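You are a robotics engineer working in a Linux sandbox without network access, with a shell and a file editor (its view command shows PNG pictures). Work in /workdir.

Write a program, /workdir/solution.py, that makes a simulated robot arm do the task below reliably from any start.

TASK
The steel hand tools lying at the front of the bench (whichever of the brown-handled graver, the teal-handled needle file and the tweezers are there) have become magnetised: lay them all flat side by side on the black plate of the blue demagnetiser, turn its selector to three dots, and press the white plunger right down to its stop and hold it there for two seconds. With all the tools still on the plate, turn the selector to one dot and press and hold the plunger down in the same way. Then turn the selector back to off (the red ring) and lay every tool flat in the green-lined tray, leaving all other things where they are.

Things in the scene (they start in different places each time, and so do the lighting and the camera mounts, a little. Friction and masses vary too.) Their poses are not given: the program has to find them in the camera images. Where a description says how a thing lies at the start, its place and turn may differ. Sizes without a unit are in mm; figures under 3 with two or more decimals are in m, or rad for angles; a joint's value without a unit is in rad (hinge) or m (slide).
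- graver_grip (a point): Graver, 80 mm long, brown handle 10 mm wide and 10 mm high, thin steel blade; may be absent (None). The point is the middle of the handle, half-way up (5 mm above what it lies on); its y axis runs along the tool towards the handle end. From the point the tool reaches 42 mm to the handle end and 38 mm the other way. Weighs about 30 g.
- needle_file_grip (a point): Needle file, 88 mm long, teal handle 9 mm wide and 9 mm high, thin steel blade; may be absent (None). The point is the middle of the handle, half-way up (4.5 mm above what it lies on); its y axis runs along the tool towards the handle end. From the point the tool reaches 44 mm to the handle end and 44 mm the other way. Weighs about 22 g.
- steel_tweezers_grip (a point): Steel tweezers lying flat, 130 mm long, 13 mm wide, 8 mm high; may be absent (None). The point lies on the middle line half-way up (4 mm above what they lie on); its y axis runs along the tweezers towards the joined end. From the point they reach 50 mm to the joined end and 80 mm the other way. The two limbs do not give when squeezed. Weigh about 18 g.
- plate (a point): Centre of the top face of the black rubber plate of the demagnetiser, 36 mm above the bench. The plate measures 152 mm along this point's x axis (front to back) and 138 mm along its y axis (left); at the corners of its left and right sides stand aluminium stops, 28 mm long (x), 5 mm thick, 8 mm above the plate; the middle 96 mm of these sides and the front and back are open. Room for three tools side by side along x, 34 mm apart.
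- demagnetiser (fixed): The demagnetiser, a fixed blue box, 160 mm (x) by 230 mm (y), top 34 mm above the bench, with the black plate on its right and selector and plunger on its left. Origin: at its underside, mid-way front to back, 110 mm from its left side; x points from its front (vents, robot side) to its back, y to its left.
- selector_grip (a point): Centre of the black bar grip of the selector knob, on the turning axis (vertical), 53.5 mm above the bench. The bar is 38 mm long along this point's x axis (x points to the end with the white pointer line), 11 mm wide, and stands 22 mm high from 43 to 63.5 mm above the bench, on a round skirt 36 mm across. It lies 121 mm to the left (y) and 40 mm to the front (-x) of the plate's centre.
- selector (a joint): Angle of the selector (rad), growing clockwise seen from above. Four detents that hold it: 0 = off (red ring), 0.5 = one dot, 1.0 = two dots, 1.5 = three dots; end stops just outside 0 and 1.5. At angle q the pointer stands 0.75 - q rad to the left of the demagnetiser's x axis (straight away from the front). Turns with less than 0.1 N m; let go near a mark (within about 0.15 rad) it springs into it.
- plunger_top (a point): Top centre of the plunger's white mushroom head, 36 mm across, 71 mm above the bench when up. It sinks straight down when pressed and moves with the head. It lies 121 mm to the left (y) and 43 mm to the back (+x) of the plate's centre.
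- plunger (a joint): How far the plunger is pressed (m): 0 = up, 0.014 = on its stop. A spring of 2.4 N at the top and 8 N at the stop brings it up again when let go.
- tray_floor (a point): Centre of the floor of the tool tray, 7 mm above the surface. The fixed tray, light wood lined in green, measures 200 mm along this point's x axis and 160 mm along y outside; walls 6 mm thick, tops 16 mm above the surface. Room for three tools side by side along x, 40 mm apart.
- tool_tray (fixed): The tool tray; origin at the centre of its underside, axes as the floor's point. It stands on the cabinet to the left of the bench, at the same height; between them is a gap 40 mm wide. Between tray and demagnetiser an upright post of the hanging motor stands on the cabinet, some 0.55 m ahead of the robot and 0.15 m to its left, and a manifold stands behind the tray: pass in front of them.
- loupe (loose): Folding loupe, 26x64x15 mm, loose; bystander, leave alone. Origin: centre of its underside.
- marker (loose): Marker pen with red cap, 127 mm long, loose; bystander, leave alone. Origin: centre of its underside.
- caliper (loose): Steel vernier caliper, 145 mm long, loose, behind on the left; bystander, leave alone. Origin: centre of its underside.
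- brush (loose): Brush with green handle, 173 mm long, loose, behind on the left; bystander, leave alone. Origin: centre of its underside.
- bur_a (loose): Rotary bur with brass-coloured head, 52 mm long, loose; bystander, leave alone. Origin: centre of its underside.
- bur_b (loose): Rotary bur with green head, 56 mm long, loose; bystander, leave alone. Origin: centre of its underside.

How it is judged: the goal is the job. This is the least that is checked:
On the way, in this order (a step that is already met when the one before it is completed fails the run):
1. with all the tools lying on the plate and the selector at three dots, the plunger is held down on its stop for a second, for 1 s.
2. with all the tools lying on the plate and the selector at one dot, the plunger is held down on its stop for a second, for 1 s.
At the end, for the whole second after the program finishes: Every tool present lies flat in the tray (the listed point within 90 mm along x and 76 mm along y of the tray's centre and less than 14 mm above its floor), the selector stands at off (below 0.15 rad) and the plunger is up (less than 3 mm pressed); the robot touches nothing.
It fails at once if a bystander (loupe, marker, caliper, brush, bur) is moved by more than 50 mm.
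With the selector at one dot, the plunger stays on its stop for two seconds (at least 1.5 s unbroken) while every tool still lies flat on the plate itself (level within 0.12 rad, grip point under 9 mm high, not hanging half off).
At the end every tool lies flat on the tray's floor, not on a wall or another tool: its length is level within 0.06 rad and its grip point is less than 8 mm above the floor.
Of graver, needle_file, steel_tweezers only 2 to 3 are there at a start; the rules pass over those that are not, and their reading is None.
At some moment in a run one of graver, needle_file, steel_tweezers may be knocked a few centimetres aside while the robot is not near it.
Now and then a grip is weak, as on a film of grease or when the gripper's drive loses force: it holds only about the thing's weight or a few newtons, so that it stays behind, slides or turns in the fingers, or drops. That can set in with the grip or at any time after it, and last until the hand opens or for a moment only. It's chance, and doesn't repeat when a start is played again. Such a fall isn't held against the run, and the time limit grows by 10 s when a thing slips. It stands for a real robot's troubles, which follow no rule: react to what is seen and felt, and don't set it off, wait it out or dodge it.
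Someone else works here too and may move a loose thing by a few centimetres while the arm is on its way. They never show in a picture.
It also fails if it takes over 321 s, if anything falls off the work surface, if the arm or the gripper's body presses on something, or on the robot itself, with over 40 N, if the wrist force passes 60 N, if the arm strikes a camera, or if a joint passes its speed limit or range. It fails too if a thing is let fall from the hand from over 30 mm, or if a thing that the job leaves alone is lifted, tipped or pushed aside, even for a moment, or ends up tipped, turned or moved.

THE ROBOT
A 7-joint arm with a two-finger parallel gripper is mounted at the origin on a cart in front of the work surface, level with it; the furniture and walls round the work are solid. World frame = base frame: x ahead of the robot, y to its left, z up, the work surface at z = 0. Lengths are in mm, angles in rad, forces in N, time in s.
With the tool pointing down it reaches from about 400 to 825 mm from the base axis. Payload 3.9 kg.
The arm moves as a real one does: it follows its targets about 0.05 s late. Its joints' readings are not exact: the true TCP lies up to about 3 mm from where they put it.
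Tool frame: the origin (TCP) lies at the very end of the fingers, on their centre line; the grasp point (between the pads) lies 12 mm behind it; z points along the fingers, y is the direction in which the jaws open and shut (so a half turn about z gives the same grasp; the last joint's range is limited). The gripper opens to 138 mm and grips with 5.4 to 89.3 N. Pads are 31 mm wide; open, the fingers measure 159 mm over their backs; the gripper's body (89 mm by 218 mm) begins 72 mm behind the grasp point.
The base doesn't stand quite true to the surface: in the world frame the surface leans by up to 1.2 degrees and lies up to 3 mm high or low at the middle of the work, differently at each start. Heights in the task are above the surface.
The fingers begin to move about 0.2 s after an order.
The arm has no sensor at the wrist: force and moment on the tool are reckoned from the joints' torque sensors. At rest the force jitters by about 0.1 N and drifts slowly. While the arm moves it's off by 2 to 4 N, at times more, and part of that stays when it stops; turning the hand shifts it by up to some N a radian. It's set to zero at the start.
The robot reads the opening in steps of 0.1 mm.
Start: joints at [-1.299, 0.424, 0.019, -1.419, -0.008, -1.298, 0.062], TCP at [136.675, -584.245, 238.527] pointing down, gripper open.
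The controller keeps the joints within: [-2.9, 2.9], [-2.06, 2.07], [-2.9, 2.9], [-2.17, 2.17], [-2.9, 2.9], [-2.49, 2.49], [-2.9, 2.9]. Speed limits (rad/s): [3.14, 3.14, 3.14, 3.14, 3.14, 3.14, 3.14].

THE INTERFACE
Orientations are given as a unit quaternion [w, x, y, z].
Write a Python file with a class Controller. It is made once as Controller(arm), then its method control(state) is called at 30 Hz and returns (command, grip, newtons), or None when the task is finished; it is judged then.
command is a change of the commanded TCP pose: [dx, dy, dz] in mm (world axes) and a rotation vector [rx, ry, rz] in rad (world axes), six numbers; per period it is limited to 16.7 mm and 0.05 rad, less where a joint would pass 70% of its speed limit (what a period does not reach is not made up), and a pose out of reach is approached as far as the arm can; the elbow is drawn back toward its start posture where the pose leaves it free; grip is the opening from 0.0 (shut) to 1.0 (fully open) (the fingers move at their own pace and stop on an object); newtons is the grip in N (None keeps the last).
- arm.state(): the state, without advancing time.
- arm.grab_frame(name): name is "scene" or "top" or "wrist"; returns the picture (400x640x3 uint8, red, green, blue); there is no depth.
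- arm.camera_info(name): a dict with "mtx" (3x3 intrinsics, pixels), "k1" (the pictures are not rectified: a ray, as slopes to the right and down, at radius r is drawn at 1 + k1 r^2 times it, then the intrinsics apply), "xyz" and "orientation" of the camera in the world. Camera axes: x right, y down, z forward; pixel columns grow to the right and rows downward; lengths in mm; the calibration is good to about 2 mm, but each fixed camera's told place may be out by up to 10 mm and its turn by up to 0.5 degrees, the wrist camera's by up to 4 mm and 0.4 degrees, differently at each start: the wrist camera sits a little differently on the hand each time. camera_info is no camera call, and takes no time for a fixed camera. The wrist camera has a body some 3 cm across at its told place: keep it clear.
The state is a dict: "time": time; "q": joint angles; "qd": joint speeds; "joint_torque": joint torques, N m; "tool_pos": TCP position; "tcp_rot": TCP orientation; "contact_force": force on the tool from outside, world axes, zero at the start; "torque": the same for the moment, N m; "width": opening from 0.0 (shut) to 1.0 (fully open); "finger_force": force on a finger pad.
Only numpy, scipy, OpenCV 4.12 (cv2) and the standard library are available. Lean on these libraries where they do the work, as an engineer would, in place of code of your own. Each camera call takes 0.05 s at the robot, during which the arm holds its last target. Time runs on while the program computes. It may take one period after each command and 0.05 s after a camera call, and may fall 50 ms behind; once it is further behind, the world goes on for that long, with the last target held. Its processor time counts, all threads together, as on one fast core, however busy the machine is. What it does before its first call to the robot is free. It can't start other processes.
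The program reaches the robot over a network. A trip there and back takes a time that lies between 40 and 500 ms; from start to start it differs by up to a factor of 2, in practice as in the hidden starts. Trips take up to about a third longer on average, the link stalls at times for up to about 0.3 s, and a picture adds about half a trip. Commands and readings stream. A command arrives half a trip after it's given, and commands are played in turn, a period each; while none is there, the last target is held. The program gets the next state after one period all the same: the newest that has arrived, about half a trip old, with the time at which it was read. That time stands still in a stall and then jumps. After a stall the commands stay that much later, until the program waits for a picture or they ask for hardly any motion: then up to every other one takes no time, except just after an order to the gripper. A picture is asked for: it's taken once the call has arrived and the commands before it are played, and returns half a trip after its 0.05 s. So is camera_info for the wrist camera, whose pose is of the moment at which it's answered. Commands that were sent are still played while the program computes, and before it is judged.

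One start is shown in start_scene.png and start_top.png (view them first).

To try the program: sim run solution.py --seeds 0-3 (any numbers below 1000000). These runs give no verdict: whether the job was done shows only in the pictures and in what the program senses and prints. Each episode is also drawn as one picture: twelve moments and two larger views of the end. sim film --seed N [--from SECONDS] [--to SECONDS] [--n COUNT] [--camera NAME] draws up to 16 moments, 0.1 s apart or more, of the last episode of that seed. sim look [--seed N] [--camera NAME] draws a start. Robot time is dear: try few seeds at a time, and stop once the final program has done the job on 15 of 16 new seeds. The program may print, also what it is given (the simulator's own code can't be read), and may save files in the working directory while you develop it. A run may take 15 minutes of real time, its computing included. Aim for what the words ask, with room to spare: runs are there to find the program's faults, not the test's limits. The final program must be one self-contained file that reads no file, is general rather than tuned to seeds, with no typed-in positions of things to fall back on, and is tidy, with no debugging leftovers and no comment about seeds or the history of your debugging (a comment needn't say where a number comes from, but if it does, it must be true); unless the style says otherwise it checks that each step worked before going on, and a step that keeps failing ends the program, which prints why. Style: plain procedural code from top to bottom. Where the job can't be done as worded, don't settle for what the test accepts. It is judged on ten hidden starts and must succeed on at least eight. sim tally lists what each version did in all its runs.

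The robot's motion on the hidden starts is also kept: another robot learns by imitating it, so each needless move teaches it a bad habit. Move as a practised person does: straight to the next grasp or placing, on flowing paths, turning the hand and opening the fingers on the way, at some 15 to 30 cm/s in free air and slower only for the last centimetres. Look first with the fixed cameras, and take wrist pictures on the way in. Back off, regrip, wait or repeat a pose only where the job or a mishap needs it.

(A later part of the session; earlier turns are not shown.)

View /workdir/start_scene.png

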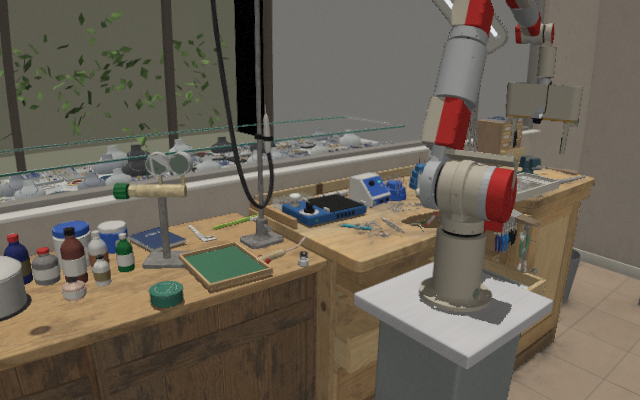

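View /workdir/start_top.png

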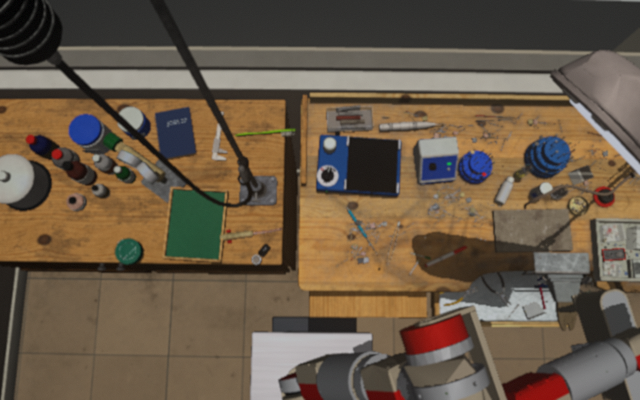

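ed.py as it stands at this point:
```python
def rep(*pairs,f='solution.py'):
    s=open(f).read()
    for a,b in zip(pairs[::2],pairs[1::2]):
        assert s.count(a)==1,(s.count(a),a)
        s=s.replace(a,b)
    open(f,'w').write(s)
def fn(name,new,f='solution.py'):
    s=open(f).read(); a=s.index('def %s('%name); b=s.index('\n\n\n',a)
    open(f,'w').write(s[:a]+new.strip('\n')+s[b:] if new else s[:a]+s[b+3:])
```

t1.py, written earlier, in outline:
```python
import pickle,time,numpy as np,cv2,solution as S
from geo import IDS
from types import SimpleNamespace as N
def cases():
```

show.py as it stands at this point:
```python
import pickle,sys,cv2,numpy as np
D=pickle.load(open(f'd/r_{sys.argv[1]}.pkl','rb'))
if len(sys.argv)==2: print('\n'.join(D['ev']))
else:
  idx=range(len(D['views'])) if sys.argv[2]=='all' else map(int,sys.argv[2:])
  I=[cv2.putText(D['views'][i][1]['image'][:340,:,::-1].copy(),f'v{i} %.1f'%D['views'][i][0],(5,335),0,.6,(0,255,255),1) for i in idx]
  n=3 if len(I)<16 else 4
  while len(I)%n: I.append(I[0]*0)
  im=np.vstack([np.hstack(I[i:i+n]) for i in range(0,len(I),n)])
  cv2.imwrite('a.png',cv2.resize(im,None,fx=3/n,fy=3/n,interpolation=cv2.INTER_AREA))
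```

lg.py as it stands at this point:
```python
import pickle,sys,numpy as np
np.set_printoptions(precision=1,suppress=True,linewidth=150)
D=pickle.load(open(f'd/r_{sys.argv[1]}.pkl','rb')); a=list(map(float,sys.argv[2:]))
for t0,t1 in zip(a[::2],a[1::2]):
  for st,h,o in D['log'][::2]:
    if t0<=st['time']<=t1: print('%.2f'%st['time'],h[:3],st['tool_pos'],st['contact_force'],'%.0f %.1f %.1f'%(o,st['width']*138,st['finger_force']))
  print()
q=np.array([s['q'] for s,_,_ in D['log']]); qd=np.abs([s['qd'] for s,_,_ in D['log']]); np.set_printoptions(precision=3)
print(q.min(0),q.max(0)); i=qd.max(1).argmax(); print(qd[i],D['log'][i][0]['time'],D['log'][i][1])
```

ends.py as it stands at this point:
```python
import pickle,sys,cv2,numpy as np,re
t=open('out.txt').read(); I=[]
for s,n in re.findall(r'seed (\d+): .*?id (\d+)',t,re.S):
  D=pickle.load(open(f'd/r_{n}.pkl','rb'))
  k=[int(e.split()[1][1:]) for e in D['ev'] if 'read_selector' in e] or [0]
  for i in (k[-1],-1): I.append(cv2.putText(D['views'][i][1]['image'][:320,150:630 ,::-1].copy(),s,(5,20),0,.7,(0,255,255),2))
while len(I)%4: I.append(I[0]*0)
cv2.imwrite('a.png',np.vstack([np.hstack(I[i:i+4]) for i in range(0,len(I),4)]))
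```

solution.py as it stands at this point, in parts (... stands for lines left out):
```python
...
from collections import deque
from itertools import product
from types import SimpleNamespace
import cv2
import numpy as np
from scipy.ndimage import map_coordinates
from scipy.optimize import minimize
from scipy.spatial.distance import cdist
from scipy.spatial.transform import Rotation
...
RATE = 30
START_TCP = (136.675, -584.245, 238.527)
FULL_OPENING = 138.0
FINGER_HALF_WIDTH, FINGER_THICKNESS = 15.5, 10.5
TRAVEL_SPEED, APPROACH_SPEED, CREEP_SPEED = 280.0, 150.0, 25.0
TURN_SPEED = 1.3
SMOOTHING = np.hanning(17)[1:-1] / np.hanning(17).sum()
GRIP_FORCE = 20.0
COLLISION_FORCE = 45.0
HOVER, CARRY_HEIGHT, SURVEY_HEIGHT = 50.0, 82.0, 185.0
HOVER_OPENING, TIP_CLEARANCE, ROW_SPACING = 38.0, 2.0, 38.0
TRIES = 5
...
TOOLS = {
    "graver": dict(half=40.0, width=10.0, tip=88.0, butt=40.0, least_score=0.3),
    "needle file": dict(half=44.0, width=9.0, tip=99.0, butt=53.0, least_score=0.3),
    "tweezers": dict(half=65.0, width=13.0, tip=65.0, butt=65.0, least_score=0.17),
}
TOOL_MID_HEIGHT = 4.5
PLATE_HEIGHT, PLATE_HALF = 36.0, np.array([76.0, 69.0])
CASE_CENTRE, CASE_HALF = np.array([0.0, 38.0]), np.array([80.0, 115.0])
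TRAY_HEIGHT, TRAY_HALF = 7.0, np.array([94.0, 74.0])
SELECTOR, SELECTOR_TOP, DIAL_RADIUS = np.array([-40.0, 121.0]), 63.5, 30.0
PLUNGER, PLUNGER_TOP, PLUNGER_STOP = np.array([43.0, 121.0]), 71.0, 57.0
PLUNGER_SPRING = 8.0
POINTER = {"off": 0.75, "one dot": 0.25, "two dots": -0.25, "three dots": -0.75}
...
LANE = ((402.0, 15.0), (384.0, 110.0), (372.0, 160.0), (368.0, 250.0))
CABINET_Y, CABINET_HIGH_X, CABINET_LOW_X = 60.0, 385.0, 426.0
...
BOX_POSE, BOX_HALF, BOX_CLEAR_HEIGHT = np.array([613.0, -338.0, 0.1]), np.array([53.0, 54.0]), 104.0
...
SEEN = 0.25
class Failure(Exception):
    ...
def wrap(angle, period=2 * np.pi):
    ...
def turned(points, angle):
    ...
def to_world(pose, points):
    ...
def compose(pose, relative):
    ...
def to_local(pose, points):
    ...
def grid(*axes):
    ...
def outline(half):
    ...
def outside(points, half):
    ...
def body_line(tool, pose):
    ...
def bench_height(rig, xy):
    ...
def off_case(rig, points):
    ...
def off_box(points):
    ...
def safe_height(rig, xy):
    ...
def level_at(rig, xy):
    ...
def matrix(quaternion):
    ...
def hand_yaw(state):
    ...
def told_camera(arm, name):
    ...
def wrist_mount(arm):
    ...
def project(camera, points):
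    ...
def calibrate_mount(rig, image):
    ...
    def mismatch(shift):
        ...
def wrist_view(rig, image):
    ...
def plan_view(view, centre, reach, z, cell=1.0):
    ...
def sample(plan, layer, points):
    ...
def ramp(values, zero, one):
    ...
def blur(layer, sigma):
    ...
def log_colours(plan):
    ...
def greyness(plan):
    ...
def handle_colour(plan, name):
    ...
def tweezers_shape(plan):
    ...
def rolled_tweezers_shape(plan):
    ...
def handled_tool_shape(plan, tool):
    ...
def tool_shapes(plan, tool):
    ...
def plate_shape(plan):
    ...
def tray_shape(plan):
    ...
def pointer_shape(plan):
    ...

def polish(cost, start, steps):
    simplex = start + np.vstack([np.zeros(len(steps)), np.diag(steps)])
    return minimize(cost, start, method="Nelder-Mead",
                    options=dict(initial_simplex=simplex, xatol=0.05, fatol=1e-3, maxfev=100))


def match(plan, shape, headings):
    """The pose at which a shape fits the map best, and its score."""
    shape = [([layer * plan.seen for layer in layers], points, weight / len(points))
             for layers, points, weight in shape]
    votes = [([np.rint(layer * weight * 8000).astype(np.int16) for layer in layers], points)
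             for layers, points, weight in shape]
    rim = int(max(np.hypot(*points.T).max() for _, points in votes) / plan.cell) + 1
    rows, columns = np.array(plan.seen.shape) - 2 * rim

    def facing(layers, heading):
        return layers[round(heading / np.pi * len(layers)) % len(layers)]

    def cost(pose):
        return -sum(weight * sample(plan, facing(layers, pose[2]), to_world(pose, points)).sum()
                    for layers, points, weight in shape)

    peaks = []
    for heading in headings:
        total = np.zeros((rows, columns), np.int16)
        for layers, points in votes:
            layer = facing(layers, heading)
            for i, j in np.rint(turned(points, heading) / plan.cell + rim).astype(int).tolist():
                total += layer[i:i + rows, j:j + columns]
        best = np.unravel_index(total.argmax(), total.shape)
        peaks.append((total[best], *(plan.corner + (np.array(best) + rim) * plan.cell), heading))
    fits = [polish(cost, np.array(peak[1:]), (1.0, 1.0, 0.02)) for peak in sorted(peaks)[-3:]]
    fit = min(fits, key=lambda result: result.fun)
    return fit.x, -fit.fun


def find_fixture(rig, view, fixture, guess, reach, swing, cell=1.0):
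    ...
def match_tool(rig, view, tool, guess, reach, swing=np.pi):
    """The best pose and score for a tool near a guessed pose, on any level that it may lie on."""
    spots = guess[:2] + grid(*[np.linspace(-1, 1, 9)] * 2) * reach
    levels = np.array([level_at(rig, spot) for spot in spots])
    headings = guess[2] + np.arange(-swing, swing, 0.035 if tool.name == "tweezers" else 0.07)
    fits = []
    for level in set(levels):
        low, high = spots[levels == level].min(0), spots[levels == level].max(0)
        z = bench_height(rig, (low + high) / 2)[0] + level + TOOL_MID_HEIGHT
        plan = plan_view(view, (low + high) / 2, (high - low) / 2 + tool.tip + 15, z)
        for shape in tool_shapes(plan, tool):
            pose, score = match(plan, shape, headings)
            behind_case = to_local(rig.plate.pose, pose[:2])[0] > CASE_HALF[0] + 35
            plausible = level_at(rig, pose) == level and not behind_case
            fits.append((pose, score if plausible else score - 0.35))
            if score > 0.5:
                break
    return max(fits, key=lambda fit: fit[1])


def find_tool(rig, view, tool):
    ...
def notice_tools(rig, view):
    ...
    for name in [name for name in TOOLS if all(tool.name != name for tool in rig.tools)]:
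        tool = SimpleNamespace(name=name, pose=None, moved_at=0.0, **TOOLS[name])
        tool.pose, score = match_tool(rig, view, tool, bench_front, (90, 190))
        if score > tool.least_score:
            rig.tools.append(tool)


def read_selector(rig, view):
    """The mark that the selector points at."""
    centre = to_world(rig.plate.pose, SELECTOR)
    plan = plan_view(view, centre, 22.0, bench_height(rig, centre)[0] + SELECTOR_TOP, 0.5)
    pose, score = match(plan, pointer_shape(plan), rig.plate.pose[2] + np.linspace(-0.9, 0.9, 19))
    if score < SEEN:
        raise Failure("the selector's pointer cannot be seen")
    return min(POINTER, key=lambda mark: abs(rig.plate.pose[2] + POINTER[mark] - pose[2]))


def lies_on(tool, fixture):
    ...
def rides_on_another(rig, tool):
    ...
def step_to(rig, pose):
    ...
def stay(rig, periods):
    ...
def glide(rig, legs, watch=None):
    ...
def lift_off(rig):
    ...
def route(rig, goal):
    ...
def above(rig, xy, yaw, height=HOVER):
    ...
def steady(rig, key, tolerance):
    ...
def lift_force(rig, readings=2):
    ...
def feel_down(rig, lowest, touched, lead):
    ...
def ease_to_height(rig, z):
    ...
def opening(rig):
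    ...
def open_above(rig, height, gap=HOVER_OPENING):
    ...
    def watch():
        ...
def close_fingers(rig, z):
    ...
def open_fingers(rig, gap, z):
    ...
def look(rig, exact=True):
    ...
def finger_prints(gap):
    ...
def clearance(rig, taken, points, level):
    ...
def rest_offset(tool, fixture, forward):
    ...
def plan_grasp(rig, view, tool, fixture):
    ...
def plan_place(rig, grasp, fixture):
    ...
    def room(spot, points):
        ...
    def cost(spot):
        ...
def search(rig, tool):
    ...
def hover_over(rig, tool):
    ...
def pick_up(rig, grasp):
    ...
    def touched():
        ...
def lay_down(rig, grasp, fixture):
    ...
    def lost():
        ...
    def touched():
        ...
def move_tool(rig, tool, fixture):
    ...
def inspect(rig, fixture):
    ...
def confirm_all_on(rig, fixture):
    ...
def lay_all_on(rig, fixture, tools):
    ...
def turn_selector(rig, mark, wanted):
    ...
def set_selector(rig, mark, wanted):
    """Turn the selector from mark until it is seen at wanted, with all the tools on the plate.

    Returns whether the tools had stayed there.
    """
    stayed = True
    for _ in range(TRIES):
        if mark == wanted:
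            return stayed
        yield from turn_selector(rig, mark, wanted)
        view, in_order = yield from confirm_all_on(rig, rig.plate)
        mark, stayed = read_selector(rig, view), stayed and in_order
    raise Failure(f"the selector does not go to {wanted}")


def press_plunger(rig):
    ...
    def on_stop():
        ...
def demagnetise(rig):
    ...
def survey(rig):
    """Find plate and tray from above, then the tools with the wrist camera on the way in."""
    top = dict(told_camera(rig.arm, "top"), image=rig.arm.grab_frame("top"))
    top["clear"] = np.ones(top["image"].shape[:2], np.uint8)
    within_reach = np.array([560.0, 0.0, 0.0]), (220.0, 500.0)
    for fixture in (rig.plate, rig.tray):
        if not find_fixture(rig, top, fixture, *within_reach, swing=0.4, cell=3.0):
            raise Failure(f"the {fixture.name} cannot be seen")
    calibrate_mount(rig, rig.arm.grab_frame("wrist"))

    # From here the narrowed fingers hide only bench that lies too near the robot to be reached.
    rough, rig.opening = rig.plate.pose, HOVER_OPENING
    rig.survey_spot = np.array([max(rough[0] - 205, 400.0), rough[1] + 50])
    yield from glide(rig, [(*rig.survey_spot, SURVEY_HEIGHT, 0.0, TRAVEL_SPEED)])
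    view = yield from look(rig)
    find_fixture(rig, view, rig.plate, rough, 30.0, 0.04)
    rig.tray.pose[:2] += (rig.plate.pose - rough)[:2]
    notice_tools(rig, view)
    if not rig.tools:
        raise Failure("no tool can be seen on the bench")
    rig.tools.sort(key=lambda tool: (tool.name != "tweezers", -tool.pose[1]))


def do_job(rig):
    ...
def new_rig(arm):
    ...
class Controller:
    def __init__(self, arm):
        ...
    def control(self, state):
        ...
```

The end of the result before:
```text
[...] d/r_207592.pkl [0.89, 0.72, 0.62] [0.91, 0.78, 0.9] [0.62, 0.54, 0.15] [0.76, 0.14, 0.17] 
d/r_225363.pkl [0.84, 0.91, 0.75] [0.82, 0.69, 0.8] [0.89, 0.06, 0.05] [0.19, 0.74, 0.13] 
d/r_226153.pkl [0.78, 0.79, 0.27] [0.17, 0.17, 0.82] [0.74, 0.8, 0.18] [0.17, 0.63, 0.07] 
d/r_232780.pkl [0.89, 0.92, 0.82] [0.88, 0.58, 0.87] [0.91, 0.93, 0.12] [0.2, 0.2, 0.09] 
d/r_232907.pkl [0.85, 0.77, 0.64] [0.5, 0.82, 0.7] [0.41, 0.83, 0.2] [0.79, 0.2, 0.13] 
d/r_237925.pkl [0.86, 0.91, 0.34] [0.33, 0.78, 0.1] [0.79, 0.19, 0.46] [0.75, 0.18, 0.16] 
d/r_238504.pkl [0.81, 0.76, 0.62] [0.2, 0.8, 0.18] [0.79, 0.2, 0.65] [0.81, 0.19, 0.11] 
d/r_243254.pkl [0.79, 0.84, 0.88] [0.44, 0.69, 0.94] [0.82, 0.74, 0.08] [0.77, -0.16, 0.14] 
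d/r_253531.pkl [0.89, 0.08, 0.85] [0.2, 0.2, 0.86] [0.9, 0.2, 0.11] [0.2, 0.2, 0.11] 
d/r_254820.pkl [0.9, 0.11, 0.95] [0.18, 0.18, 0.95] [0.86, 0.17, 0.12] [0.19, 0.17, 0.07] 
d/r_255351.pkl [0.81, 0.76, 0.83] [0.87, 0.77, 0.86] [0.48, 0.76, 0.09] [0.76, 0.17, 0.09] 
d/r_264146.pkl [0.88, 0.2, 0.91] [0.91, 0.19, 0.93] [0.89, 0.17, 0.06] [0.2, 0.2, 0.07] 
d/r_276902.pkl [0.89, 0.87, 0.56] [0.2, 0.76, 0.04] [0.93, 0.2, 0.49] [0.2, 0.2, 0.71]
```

```bash
cd /workdir; python3 - <<'E'
from ed import rep,fn
rep('''def match(plan, shape, headings):
    """The pose at which a shape fits the map best, and its score."""
    shape = [([layer * plan.seen for layer in layers], points, weight / len(points))''','''def match(plan, shape, headings, hidden=0.0):
    """The pose at which a shape fits the map best, and its score. Unseen cells count as hidden."""
    shape = [([np.where(plan.seen, layer, hidden) for layer in layers], points, weight / len(points))''',
"match(plan, shape, headings)\n","match(plan, shape, headings, hidden)\n",
'''    headings = guess[2] + np.arange(-swing, swing, 0.035 if tool.name == "tweezers" else 0.07)
''','''    step, hidden = (0.035, -0.15) if tool.name == "tweezers" else (0.07, -0.03)
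    headings = guess[2] + np.arange(-swing, swing, step)
''','rough[0] - 205','rough[0] - 195')
E
python3 - <<'E'
from t1 import *
import glob
for f in sorted(glob.glob('d/r_*')):
  D=pickle.load(open(f,'rb')); rig=N(plate=N(pose=D['fix'][0]),tray=N(pose=D['fix'][1]),touches=D['fix'][2])
  print(f,[round(float(S.match_tool(rig,D['views'][k][1],N(name='tweezers',pose=None,**S.TOOLS['tweezers']),np.array([*(rig.plate.pose[:2]+(-190,10)),0]),(90,190))[1]),2) for k in (0,1,3,5)])
E
cat > ends.py <<'E'
import pickle,sys,cv2,numpy as np,re
t=open('out.txt').read(); I=[]
for s,n in re.findall(r'seed (\d+): .*?id (\d+)',t,re.S):
  D=pickle.load(open(f'd/r_{n}.pkl','rb'))
  k=[int(e.split()[1][1:]) for e in D['ev'] if 'read_selector' in e] or [0]
  V=D['views']; im=np.hstack([V[0][1]['image'][:320,100:600],V[k[-1]][1]['image'][:320,220:600],V[-1][1]['image'][:320,150:500]])
  I.append(cv2.putText(im[...,::-1].copy(),s,(5,20),0,.7,(0,255,255),2))
while len(I)%2: I.append(I[0]*0)
cv2.imwrite('a.png',cv2.resize(np.vstack([np.hstack(I[i:i+2]) for i in range(0,len(I),2)]),None,fx=.8,fy=.8,interpolation=cv2.INTER_AREA))
E
cat solution.py hooks.py > dev.py; sim run dev.py --seeds 31-38 | grep -v drawn | tee out.txt; python3 ends.py
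```

View /workdir/a.png

```text
d/r_197168.pkl [0.95, 0.93, 0.04, 0.0]
d/r_198487.pkl [0.86, 0.88, -0.04, -0.05]
d/r_207592.pkl [0.57, 0.89, 0.06, 0.04]
d/r_225363.pkl [0.75, 0.79, -0.1, 0.08]
d/r_226153.pkl [0.16, 0.79, 0.08, 0.01]
d/r_232780.pkl [0.82, 0.86, 0.1, -0.04]
d/r_232907.pkl [0.64, 0.69, 0.09, 0.05]
d/r_237925.pkl [0.34, -0.03, 0.45, 0.05]
d/r_238504.pkl [0.62, 0.08, 0.64, 0.01]
d/r_243254.pkl [0.88, 0.93, -0.03, 0.05]
d/r_253531.pkl [0.85, 0.85, 0.0, -0.01]
d/r_254820.pkl [0.95, 0.93, 0.05, -0.05]
d/r_255351.pkl [0.83, 0.86, -0.0, -0.01]
d/r_264146.pkl [0.91, 0.91, -0.02, -0.04]
d/r_276902.pkl [0.56, -0.09, 0.46, 0.7]
seed 31: ran (88.8 s, 3.95 s of it while the program computed)
  peaks (forces smoothed over 0.04 s; joint_speed as a share of its limit): {'wrist_N': 17.72, 'joint_speed': 0.37}; upsets: ['graver was moved 18 mm at 3.2 s', 'steel_tweezers knocked at 60.5 s']
  printed:
    87.3 done: tweezers, graver, needle file
    id 198487
seed 32: ran (69.85 s, 4.13 s of it while the program computed)
  peaks (forces smoothed over 0.04 s; joint_speed as a share of its limit): {'wrist_N': 16.08, 'joint_speed': 0.47}; upsets: ['steel_tweezers knocked at 51.7 s']
  printed:
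    68.4 done: tweezers, needle file
    id 234702
seed 33: ran (90.23 s, 3.85 s of it while the program computed)
  peaks (forces smoothed over 0.04 s; joint_speed as a share of its limit): {'wrist_N': 26.0, 'joint_speed': 0.37}; upsets: ['graver was moved 18 mm at 3.5 s', 'graver knocked at 67.0 s']
  printed:
    88.5 done: tweezers, needle file, graver
    id 275094
seed 34: ran (95.69 s, 3.88 s of it while the program computed)
  peaks (forces smoothed over 0.04 s; joint_speed as a share of its limit): {'wrist_N': 23.76, 'joint_speed': 0.38}
  printed:
    28.0 the graver slipped from the fingers
    94.2 done: tweezers, needle file, graver
    id 256329
seed 35: ran (101.27 s, 5.76 s of it while the program computed)
  peaks (forces smoothed over 0.04 s; joint_speed as a share of its limit): {'wrist_N': 20.79, 'joint_speed': 0.53}; upsets: ['graver was moved 22 mm at 3.1 s']
  printed:
    32.9 the tweezers does not lie properly on the plate
    37.2 the tweezers slipped from the fingers
    99.8 done: tweezers, needle file, graver
    id 251972
seed 36: ran (94.24 s, 4.6 s of it while the program computed)
  peaks (forces smoothed over 0.04 s; joint_speed as a share of its limit): {'wrist_N': 27.47, 'joint_speed': 0.44}; upsets: ['needle_file knocked at 63.4 s']
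  printed:
    92.7 done: tweezers, needle file, graver
    id 241996
seed 37: ran (73.68 s, 3.23 s of it while the program computed)
  peaks (forces smoothed over 0.04 s; joint_speed as a share of its limit): {'wrist_N': 20.8, 'joint_speed': 0.38}
  printed:
    63.0 the tweezers slipped from the fingers
    72.2 done: tweezers, needle file
    id 264173
seed 38: ran (89.11 s, 4.12 s of it while the program computed)
  peaks (forces smoothed over 0.04 s; joint_speed as a share of its limit): {'wrist_N': 22.16, 'joint_speed': 0.5}; upsets: ['graver was moved 34 mm at 2.6 s']
  printed:
    87.6 done: tweezers, needle file, graver
    id 220041
8 run
```

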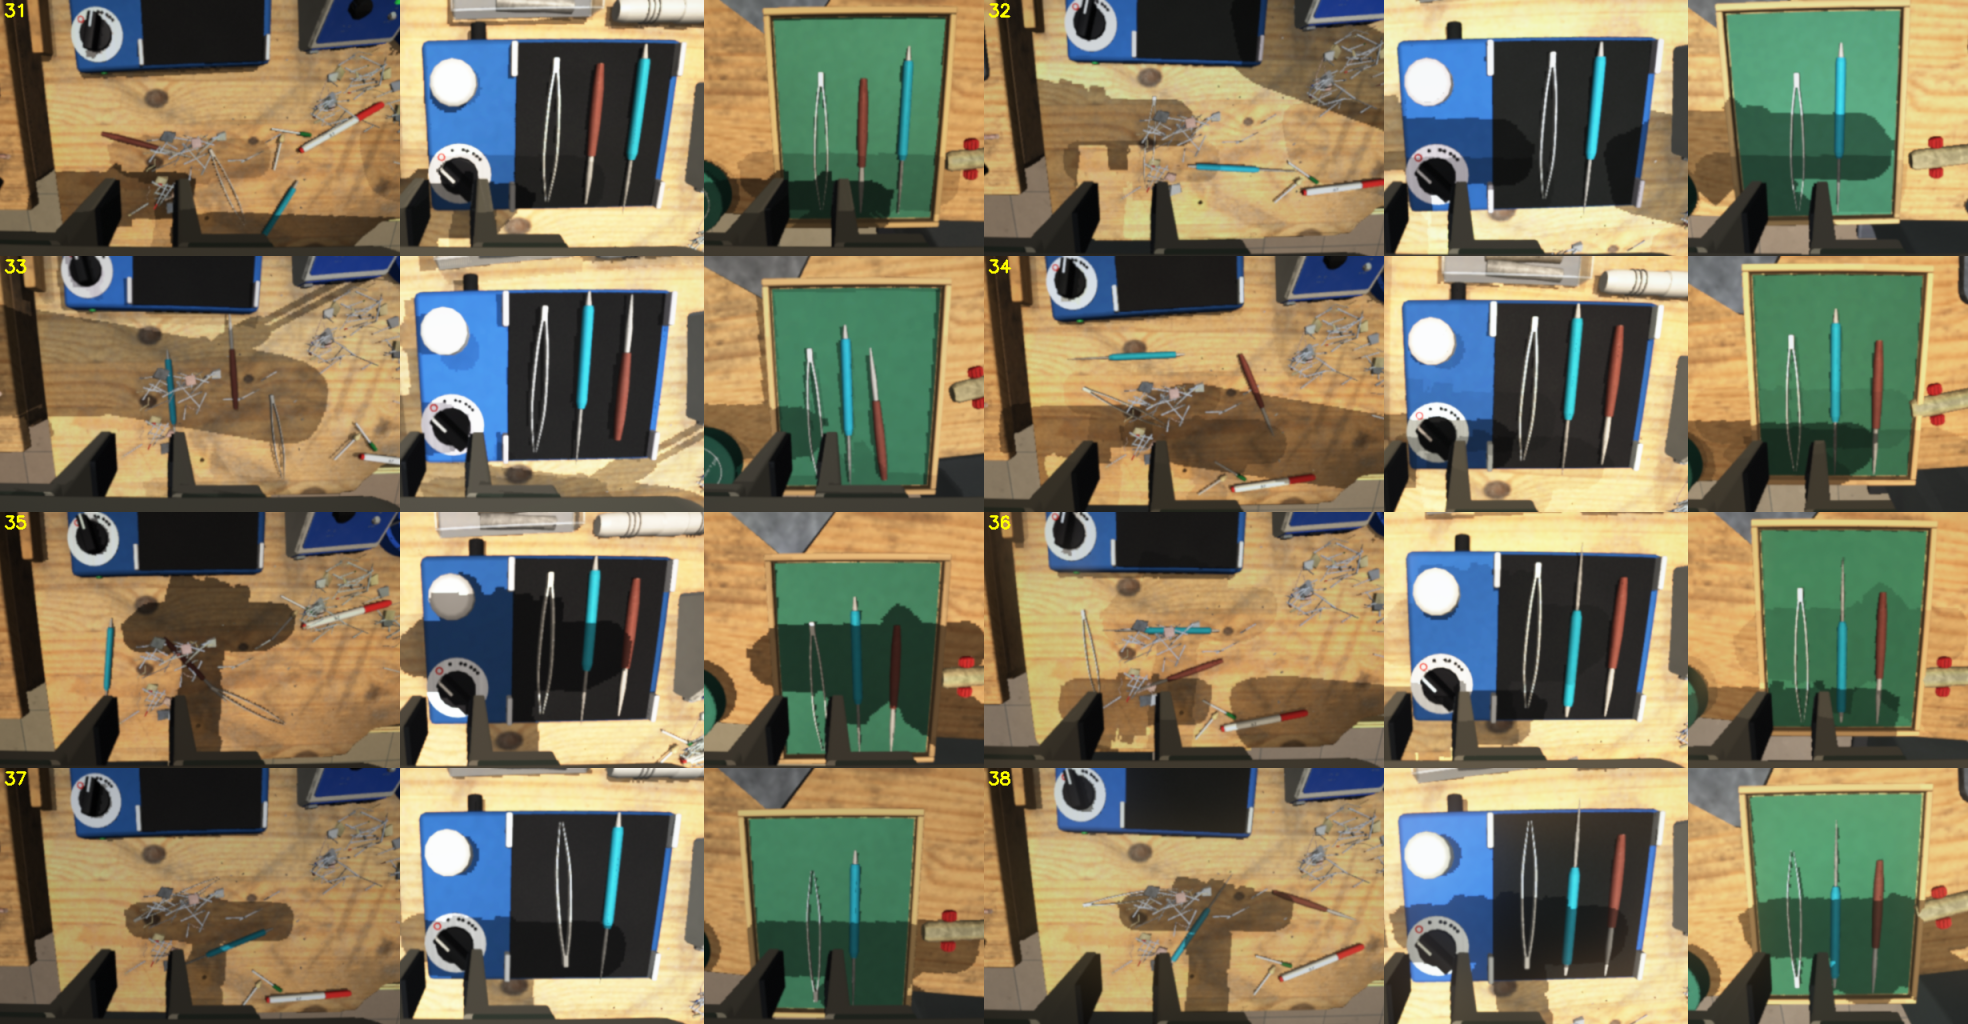

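```bash
cd /workdir; for n in $(grep -o 'id [0-9]*' out.txt | cut -c4-); do python3 show.py $n | grep -E "v[01] (match_tool tweez|find_fix)"; echo; done; python3 show.py 251972 | awk '$1>5 && $1<46'; python3 show.py 251972 1 2 4 7 8 9; python3 lg.py 256329 26.2 27.8 | cut -c1-110
```

View /workdir/a.png

```text
4.2 v0 find_fixture plate True [ 610.96 -166.48    0.03]
4.2 v0 match_tool tweezers [ 369.92 -208.68   -2.7 ] 0.83 d [-51.04 -52.2 ]
6.6 v1 match_tool tweezers [ 372.46 -206.58   -2.7 ] 0.85 d [2.54 2.1 ]

4.3 v0 find_fixture plate True [ 587.47 -167.13   -0.03]
4.3 v0 match_tool tweezers [ 408.64 -107.89    3.02] 0.53 d [11.17 49.25]
7.0 v1 match_tool tweezers [ 408.69 -107.89    3.03] 0.68 d [ 0.05 -0.01]

4.8 v0 find_fixture plate True [ 602.97 -161.79   -0.03]
4.8 v0 match_tool tweezers [ 356.02 -283.12   -2.92] 0.92 d [ -56.95 -131.33]
8.2 v1 match_tool tweezers [ 353.63 -285.05   -2.92] 0.86 d [-2.39 -1.93]

3.5 v0 find_fixture plate True [ 616.98 -159.28    0.07]
3.5 v0 match_tool tweezers [416.44 -95.08  -2.02] 0.86 d [-10.54  54.19]
6.5 v1 match_tool tweezers [414.69 -93.93  -2.02] 0.89 d [-1.75  1.16]

4.9 v0 find_fixture plate True [ 610.23 -172.65    0.01]
4.9 v0 match_tool tweezers [ 353.04 -248.66   -2.05] 0.88 d [-67.18 -86.  ]
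7.2 v1 match_tool tweezers [ 355.6  -243.56   -2.04] 0.92 d [2.55 5.09]

3.8 v0 find_fixture plate True [ 591.3  -167.49   -0.01]
3.8 v0 match_tool tweezers [406.84 -51.58  -3.03] 0.79 d [  5.54 105.91]
6.9 v1 match_tool tweezers [400.8  -55.03  -3.04] 0.86 d [-6.04 -3.45]

3.9 v0 find_fixture plate True [ 598.98 -164.8     0.03]
3.9 v0 match_tool tweezers [ 435.44 -135.36   -1.1 ] 0.46 d [26.46 19.44]
6.7 v1 match_tool tweezers [ 433.06 -136.76   -1.1 ] 0.47 d [-2.38 -1.4 ]
6.7 v1 match_tool tweezers [ 433.1  -136.77   -1.1 ] 0.49 d [-2.34 -1.41]

4.7 v0 find_fixture plate True [ 592.66 -167.13   -0.05]
4.7 v0 match_tool tweezers [435.76 -91.05  -1.43] 0.58 d [33.11 66.08]
7.5 v1 match_tool tweezers [434.5  -93.42  -1.43] 0.57 d [-1.26 -2.36]
7.5 v1 match_tool tweezers [434.51 -93.47  -1.43] 0.57 d [-1.26 -2.42]

7.2 v1 look [ 353.04 -248.66   50.      1.09] [2.93 0.96 0.7 ]
7.2 v1 match_tool tweezers [ 355.6  -243.56   -2.04] 0.92 d [2.55 5.09]
7.2 v1 match_tool graver [ 424.24 -150.67   -2.36] 0.82 d [2.64 6.51]
7.2 v1 plan_grasp [0. 0.] 29.00000000000005 1 0.0
8.8 v1 feel_down -0.9 low -20.3 ff 6.4 F 4.9 [ 355.6  -243.56   -2.52    1.1 ] [0.   4.34]
9.5 v1 close_fingers 12.0 [ 0.56 -0.22 -1.31] 19.78541382792173
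9.5 v1 plan_place [ 609.74 -134.66    0.01] 32.49999999999989
11.8 v2 look [ 609.74 -134.66   85.59    0.01] [ 0.47 -0.16  1.35]
11.8 v2 find_fixture plate True [ 611.25 -173.53    0.  ]
11.8 v2 plan_place [ 611.09 -135.53    0.  ] 32.499999999999964
13.4 v2 feel_down 34.1 low 15.4 ff 21.7 F 10.7 [ 611.09 -135.53   30.96    0.  ] [-0.41  2.73]
15.9 v3 look [422.77 -53.38  49.04  -0.14] [0.88 0.35 1.36]
15.9 v3 match_tool needle file [421.69 -55.26   3.01] 0.78 d [-1.08 -1.88]
15.9 v3 match_tool graver [ 419.74 -161.11   -2.37] 0.64 d [ -4.5  -10.44]
15.9 v3 match_tool graver [ 419.74 -161.12   -2.37] 0.64 d [ -4.5  -10.44]
15.9 v3 plan_grasp [0. 0.] 25.00000000000001 1 0.1
17.7 v3 feel_down 0.1 low -10.4 ff 0.6 F -0.7 [421.69 -55.26  -1.35  -0.13] [-0.95  1.6 ]
18.3 v3 close_fingers 9.0 [-0.15  1.92 -1.88] 21.68594753056368
18.3 v3 plan_place [ 629.59 -173.45    0.  ] 16.391346315015248
20.5 v4 look [ 629.59 -173.45   83.08    0.  ] [0.5  3.93 0.11]
20.5 v4 match_tool tweezers [ 603.64 -131.28    3.11] 0.25 d [-7.35  4.23]
20.5 v4 match_tool tweezers [ 603.63 -131.32    3.11] 0.25 d [-7.36  4.19]
20.5 v4 plan_place [ 629.59 -173.45    0.  ] 19.29064359104329
23.1 v4 feel_down 33.5 low 20.7 ff 10.4 F 10.9 [ 629.59 -173.45   30.34    0.  ] [-2.92  0.62]
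25.4 v5 look [ 419.74 -161.12   49.23    0.77] [ 1.32 -0.12  2.31]
25.4 v5 match_tool graver [ 419.66 -158.56   -2.37] 0.57 d [-0.08  2.56]
25.4 v5 match_tool graver [ 419.62 -158.57   -2.37] 0.57 d [-0.12  2.55]
25.4 v5 plan_grasp [36. -0.] 26.000000000000036 1 5.3
27.0 v5 feel_down None low 1.3 ff 0.0 F -0.1 [ 393.89 -183.75    1.28    0.77] [-0.72  0.43]
27.5 v5 close_fingers 9.3 [-0.49  0.11 -0.15] 19.953279197216034
27.5 v5 plan_place [ 591.41 -211.62    0.  ] 15.83580462276494
29.5 v6 look [ 591.41 -211.62   83.37    0.  ] [-0.68  0.09 -0.15]
29.5 v6 match_tool tweezers [ 602.67 -134.16    3.12] 0.94 d [-0.96 -2.83]
29.5 v6 match_tool needle file [ 631.25 -173.18    3.14] 0.82 d [0.33 1.  ]
29.5 v6 plan_place [ 591.41 -211.62    0.  ] 15.83580462276494
30.8 v6 feel_down 35.1 low 23.2 ff 20.0 F 8.4 [ 591.41 -211.62   31.93    0.  ] [-2.63  0.5 ]
32.9 v7 look [570.74 -52.7   96.62   0.  ] [0.3  0.7  0.88]
32.9 v7 match_tool tweezers [ 602.74 -135.79    3.11] 0.94 d [ 0.07 -1.63]
32.9 v7 match_tool needle file [ 632.24 -174.18    3.14] 0.9 d [ 0.99 -1.  ]
32.9 v7 match_tool graver [ 630.64 -211.76    3.14] 0.97 d [2.96 0.  ]
32.9 v7 the tweezers does not lie properly on the plate
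34.4 v8 look [ 602.74 -135.79   83.72   -0.03] [-0.11  1.07 -0.09]
34.4 v8 match_tool tweezers [ 603.96 -134.81    3.11] 0.86 d [1.22 0.98]
34.4 v8 match_tool needle file [ 632.2  -173.55    3.15] 0.81 d [-0.04  0.63]
34.4 v8 match_tool graver [ 629.67 -210.81    3.14] 0.98 d [-0.97  0.95]
34.4 v8 plan_grasp [0. 0.] 29.0 1 0.0
35.6 v8 feel_down None low 35.7 ff 0.0 F -0.4 [ 603.96 -134.81   35.72   -0.03] [-2.28  0.33]
36.1 v8 close_fingers 12.2 [ 0.05 -0.05 -0.11] 19.952370086673454
36.1 v8 plan_place [ 611.09 -135.53    0.  ] 17.045642563588427
37.2 v8 the tweezers slipped from the fingers
38.0 v9 look [ 596.74 -133.39   83.79   -0.03] [-0.    0.05  0.48]
38.0 v9 match_tool tweezers [ 602.77 -133.18    3.11] 0.98 d [6.03 0.21]
38.0 v9 match_tool needle file [ 632.13 -174.55    3.14] 0.9 d [-0.07 -1.  ]
38.0 v9 match_tool graver [ 630.65 -211.81    3.14] 0.99 d [ 0.98 -1.  ]
38.0 v9 plan_grasp [0. 0.] 29.000000000000014 1 0.0
39.3 v9 feel_down None low 35.7 ff 0.0 F -1.0 [ 602.77 -133.18   35.74   -0.03] [-2.26  0.33]
39.8 v9 close_fingers 12.2 [ 0.07  0.28 -0.11] 19.999262007663674
39.8 v9 plan_place [ 611.09 -135.53    0.  ] 17.870043516450377
40.9 v10 look [ 611.09 -135.53   83.65    0.  ] [-0.69  0.11 -1.12]
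40.9 v10 match_tool needle file [ 632.14 -174.54    3.14] 0.92 d [0.02 0.01]
40.9 v10 match_tool graver [ 630.13 -211.81    3.14] 0.96 d [-0.53 -0.  ]
40.9 v10 plan_place [ 611.09 -135.53    0.  ] 17.84990424686998
42.2 v10 feel_down 35.3 low 24.2 ff 20.0 F 8.3 [ 611.09 -135.53   32.17    0.  ] [-2.35  0.33]
44.1 v11 look [570.74 -52.7   96.53   0.  ] [0.41 1.09 1.1 ]
44.1 v11 match_tool tweezers [ 610.69 -135.52    3.13] 0.97 d [-0.83 -0.04]
44.1 v11 match_tool needle file [ 632.14 -174.54    3.14] 0.9 d [-0.01 -0.  ]
44.1 v11 match_tool graver [ 630.13 -211.82    3.14] 0.97 d [ 0.01 -0.  ]
44.1 v11 find_fixture plate True [ 610.06 -173.67    0.01]
44.1 v11 read_selector one dot
45.8 v11 close_fingers 11.0 [-0.3  -1.   -0.19] 19.993338882923126
26.22 [ 452.  -264.8   -4.4] [ 451.9 -264.8   -3.6] [1.5 2.4 2.6] 26 26.0 1.5
26.29 [ 452.  -264.8   -1.9] [ 452.  -264.8   -3.7] [1.4 3.5 9.8] 26 26.0 4.9
26.36 [ 452.  -264.8   -0.9] [ 452.  -264.8   -3.8] [ 1.1  4.1 14.9] 0 26.0 7.2
26.43 [ 452.  -264.8   -1.4] [ 451.9 -264.8   -3.7] [ 2.4  3.3 12.1] 0 26.0 5.8
26.49 [ 452.  -264.8   -1.6] [ 451.9 -264.8   -3.7] [2.8 3.  9.6] 0 26.0 4.5
26.56 [ 452.  -264.8   -1.6] [ 451.9 -264.8   -3.7] [2.8 2.9 9.4] 0 26.0 4.5
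26.62 [ 452.  -264.8   -1.6] [ 451.9 -264.8   -3.7] [2.8 2.7 9.2] 0 26.0 4.4
26.69 [ 452.  -264.8   -1.6] [ 450.5 -262.5   -3.8] [ 0.6  7.4 12.8] 0 20.2 6.9
26.76 [ 452.  -264.8   -1.6] [ 450.  -261.2   -3.9] [ 0.1  7.8 15.9] 0 9.5 25.9
26.82 [ 452.  -264.8   -1.6] [ 450.  -261.2   -3.8] [ 0.7  6.3 13. ] 0 9.5 25.1
26.88 [ 452.  -264.8   -1.6] [ 450.  -261.2   -3.8] [ 1.1  5.4 11.1] 0 9.5 24.6
26.96 [ 452.  -264.8   -1.3] [ 450.5 -262.3   -3.8] [2.1 0.5 4.1] 0 9.6 11.1
27.02 [ 452.  -264.8   -0.4] [ 450.4 -264.3   -3.7] [ 2.2 -0.1  3.7] 0 9.6 3.4
27.09 [ 452.  -264.8    1.8] [ 449.6 -264.9   -3.7] [2.5 0.2 3.3] 0 9.6 2.6
27.16 [ 452.  -264.8    6.3] [ 449.2 -265.    -3.7] [2.8 0.2 2.6] 0 9.6 2.1
27.23 [ 452.  -264.8   14.5] [ 448.8 -264.6   -3.7] [ 2.8 -0.   1.6] 0 9.6 1.4
27.29 [ 452.1 -264.8   26.5] [ 447.3 -263.3   -1.9] [ 1.8 -0.7 -3.4] 0 9.6 0.1
27.36 [ 452.6 -264.6   41.4] [ 446.3 -262.5    5.1] [ 2.  -0.6 -3.6] 0 9.5 0.0
27.43 [ 455.  -263.7   56.5] [ 446.7 -262.7   16.3] [ 3.2  0.5 -3.5] 0 3.2 0.0
27.49 [ 460.6 -261.6   68.8] [ 447.7 -263.    30.7] [ 1.8  1.3 -2.8] 0 0.8 0.0
27.56 [ 469.  -258.4   76.7] [ 449.1 -263.2   46.5] [ 1.   2.1 -1.6] 0 0.5 0.0
27.62 [ 478.3 -254.9   80.5] [ 452.  -263.7   59.4] [ 0.2  0.6 -0.4] 0 0.5 0.0
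27.69 [ 485.9 -252.    81.6] [ 458.6 -264.2   71.6] [-1.4 -1.4 -0.5] 0 0.5 0.0
27.76 [ 490.4 -250.3   81.6] [ 467.8 -260.9   77.9] [-1.4 -0.8 -3. ] 0 0.5 0.0

[-1.304  0.082 -0.387 -2.148 -0.136 -1.294 -1.282] [ 0.843  0.731  0.323 -1.403  0.277 -0.545  1.198]
[0.054 0.448 0.162 0.749 0.153 0.322 1.179] 10.2167 [ 577.785 -111.732   83.815    0.319]
```

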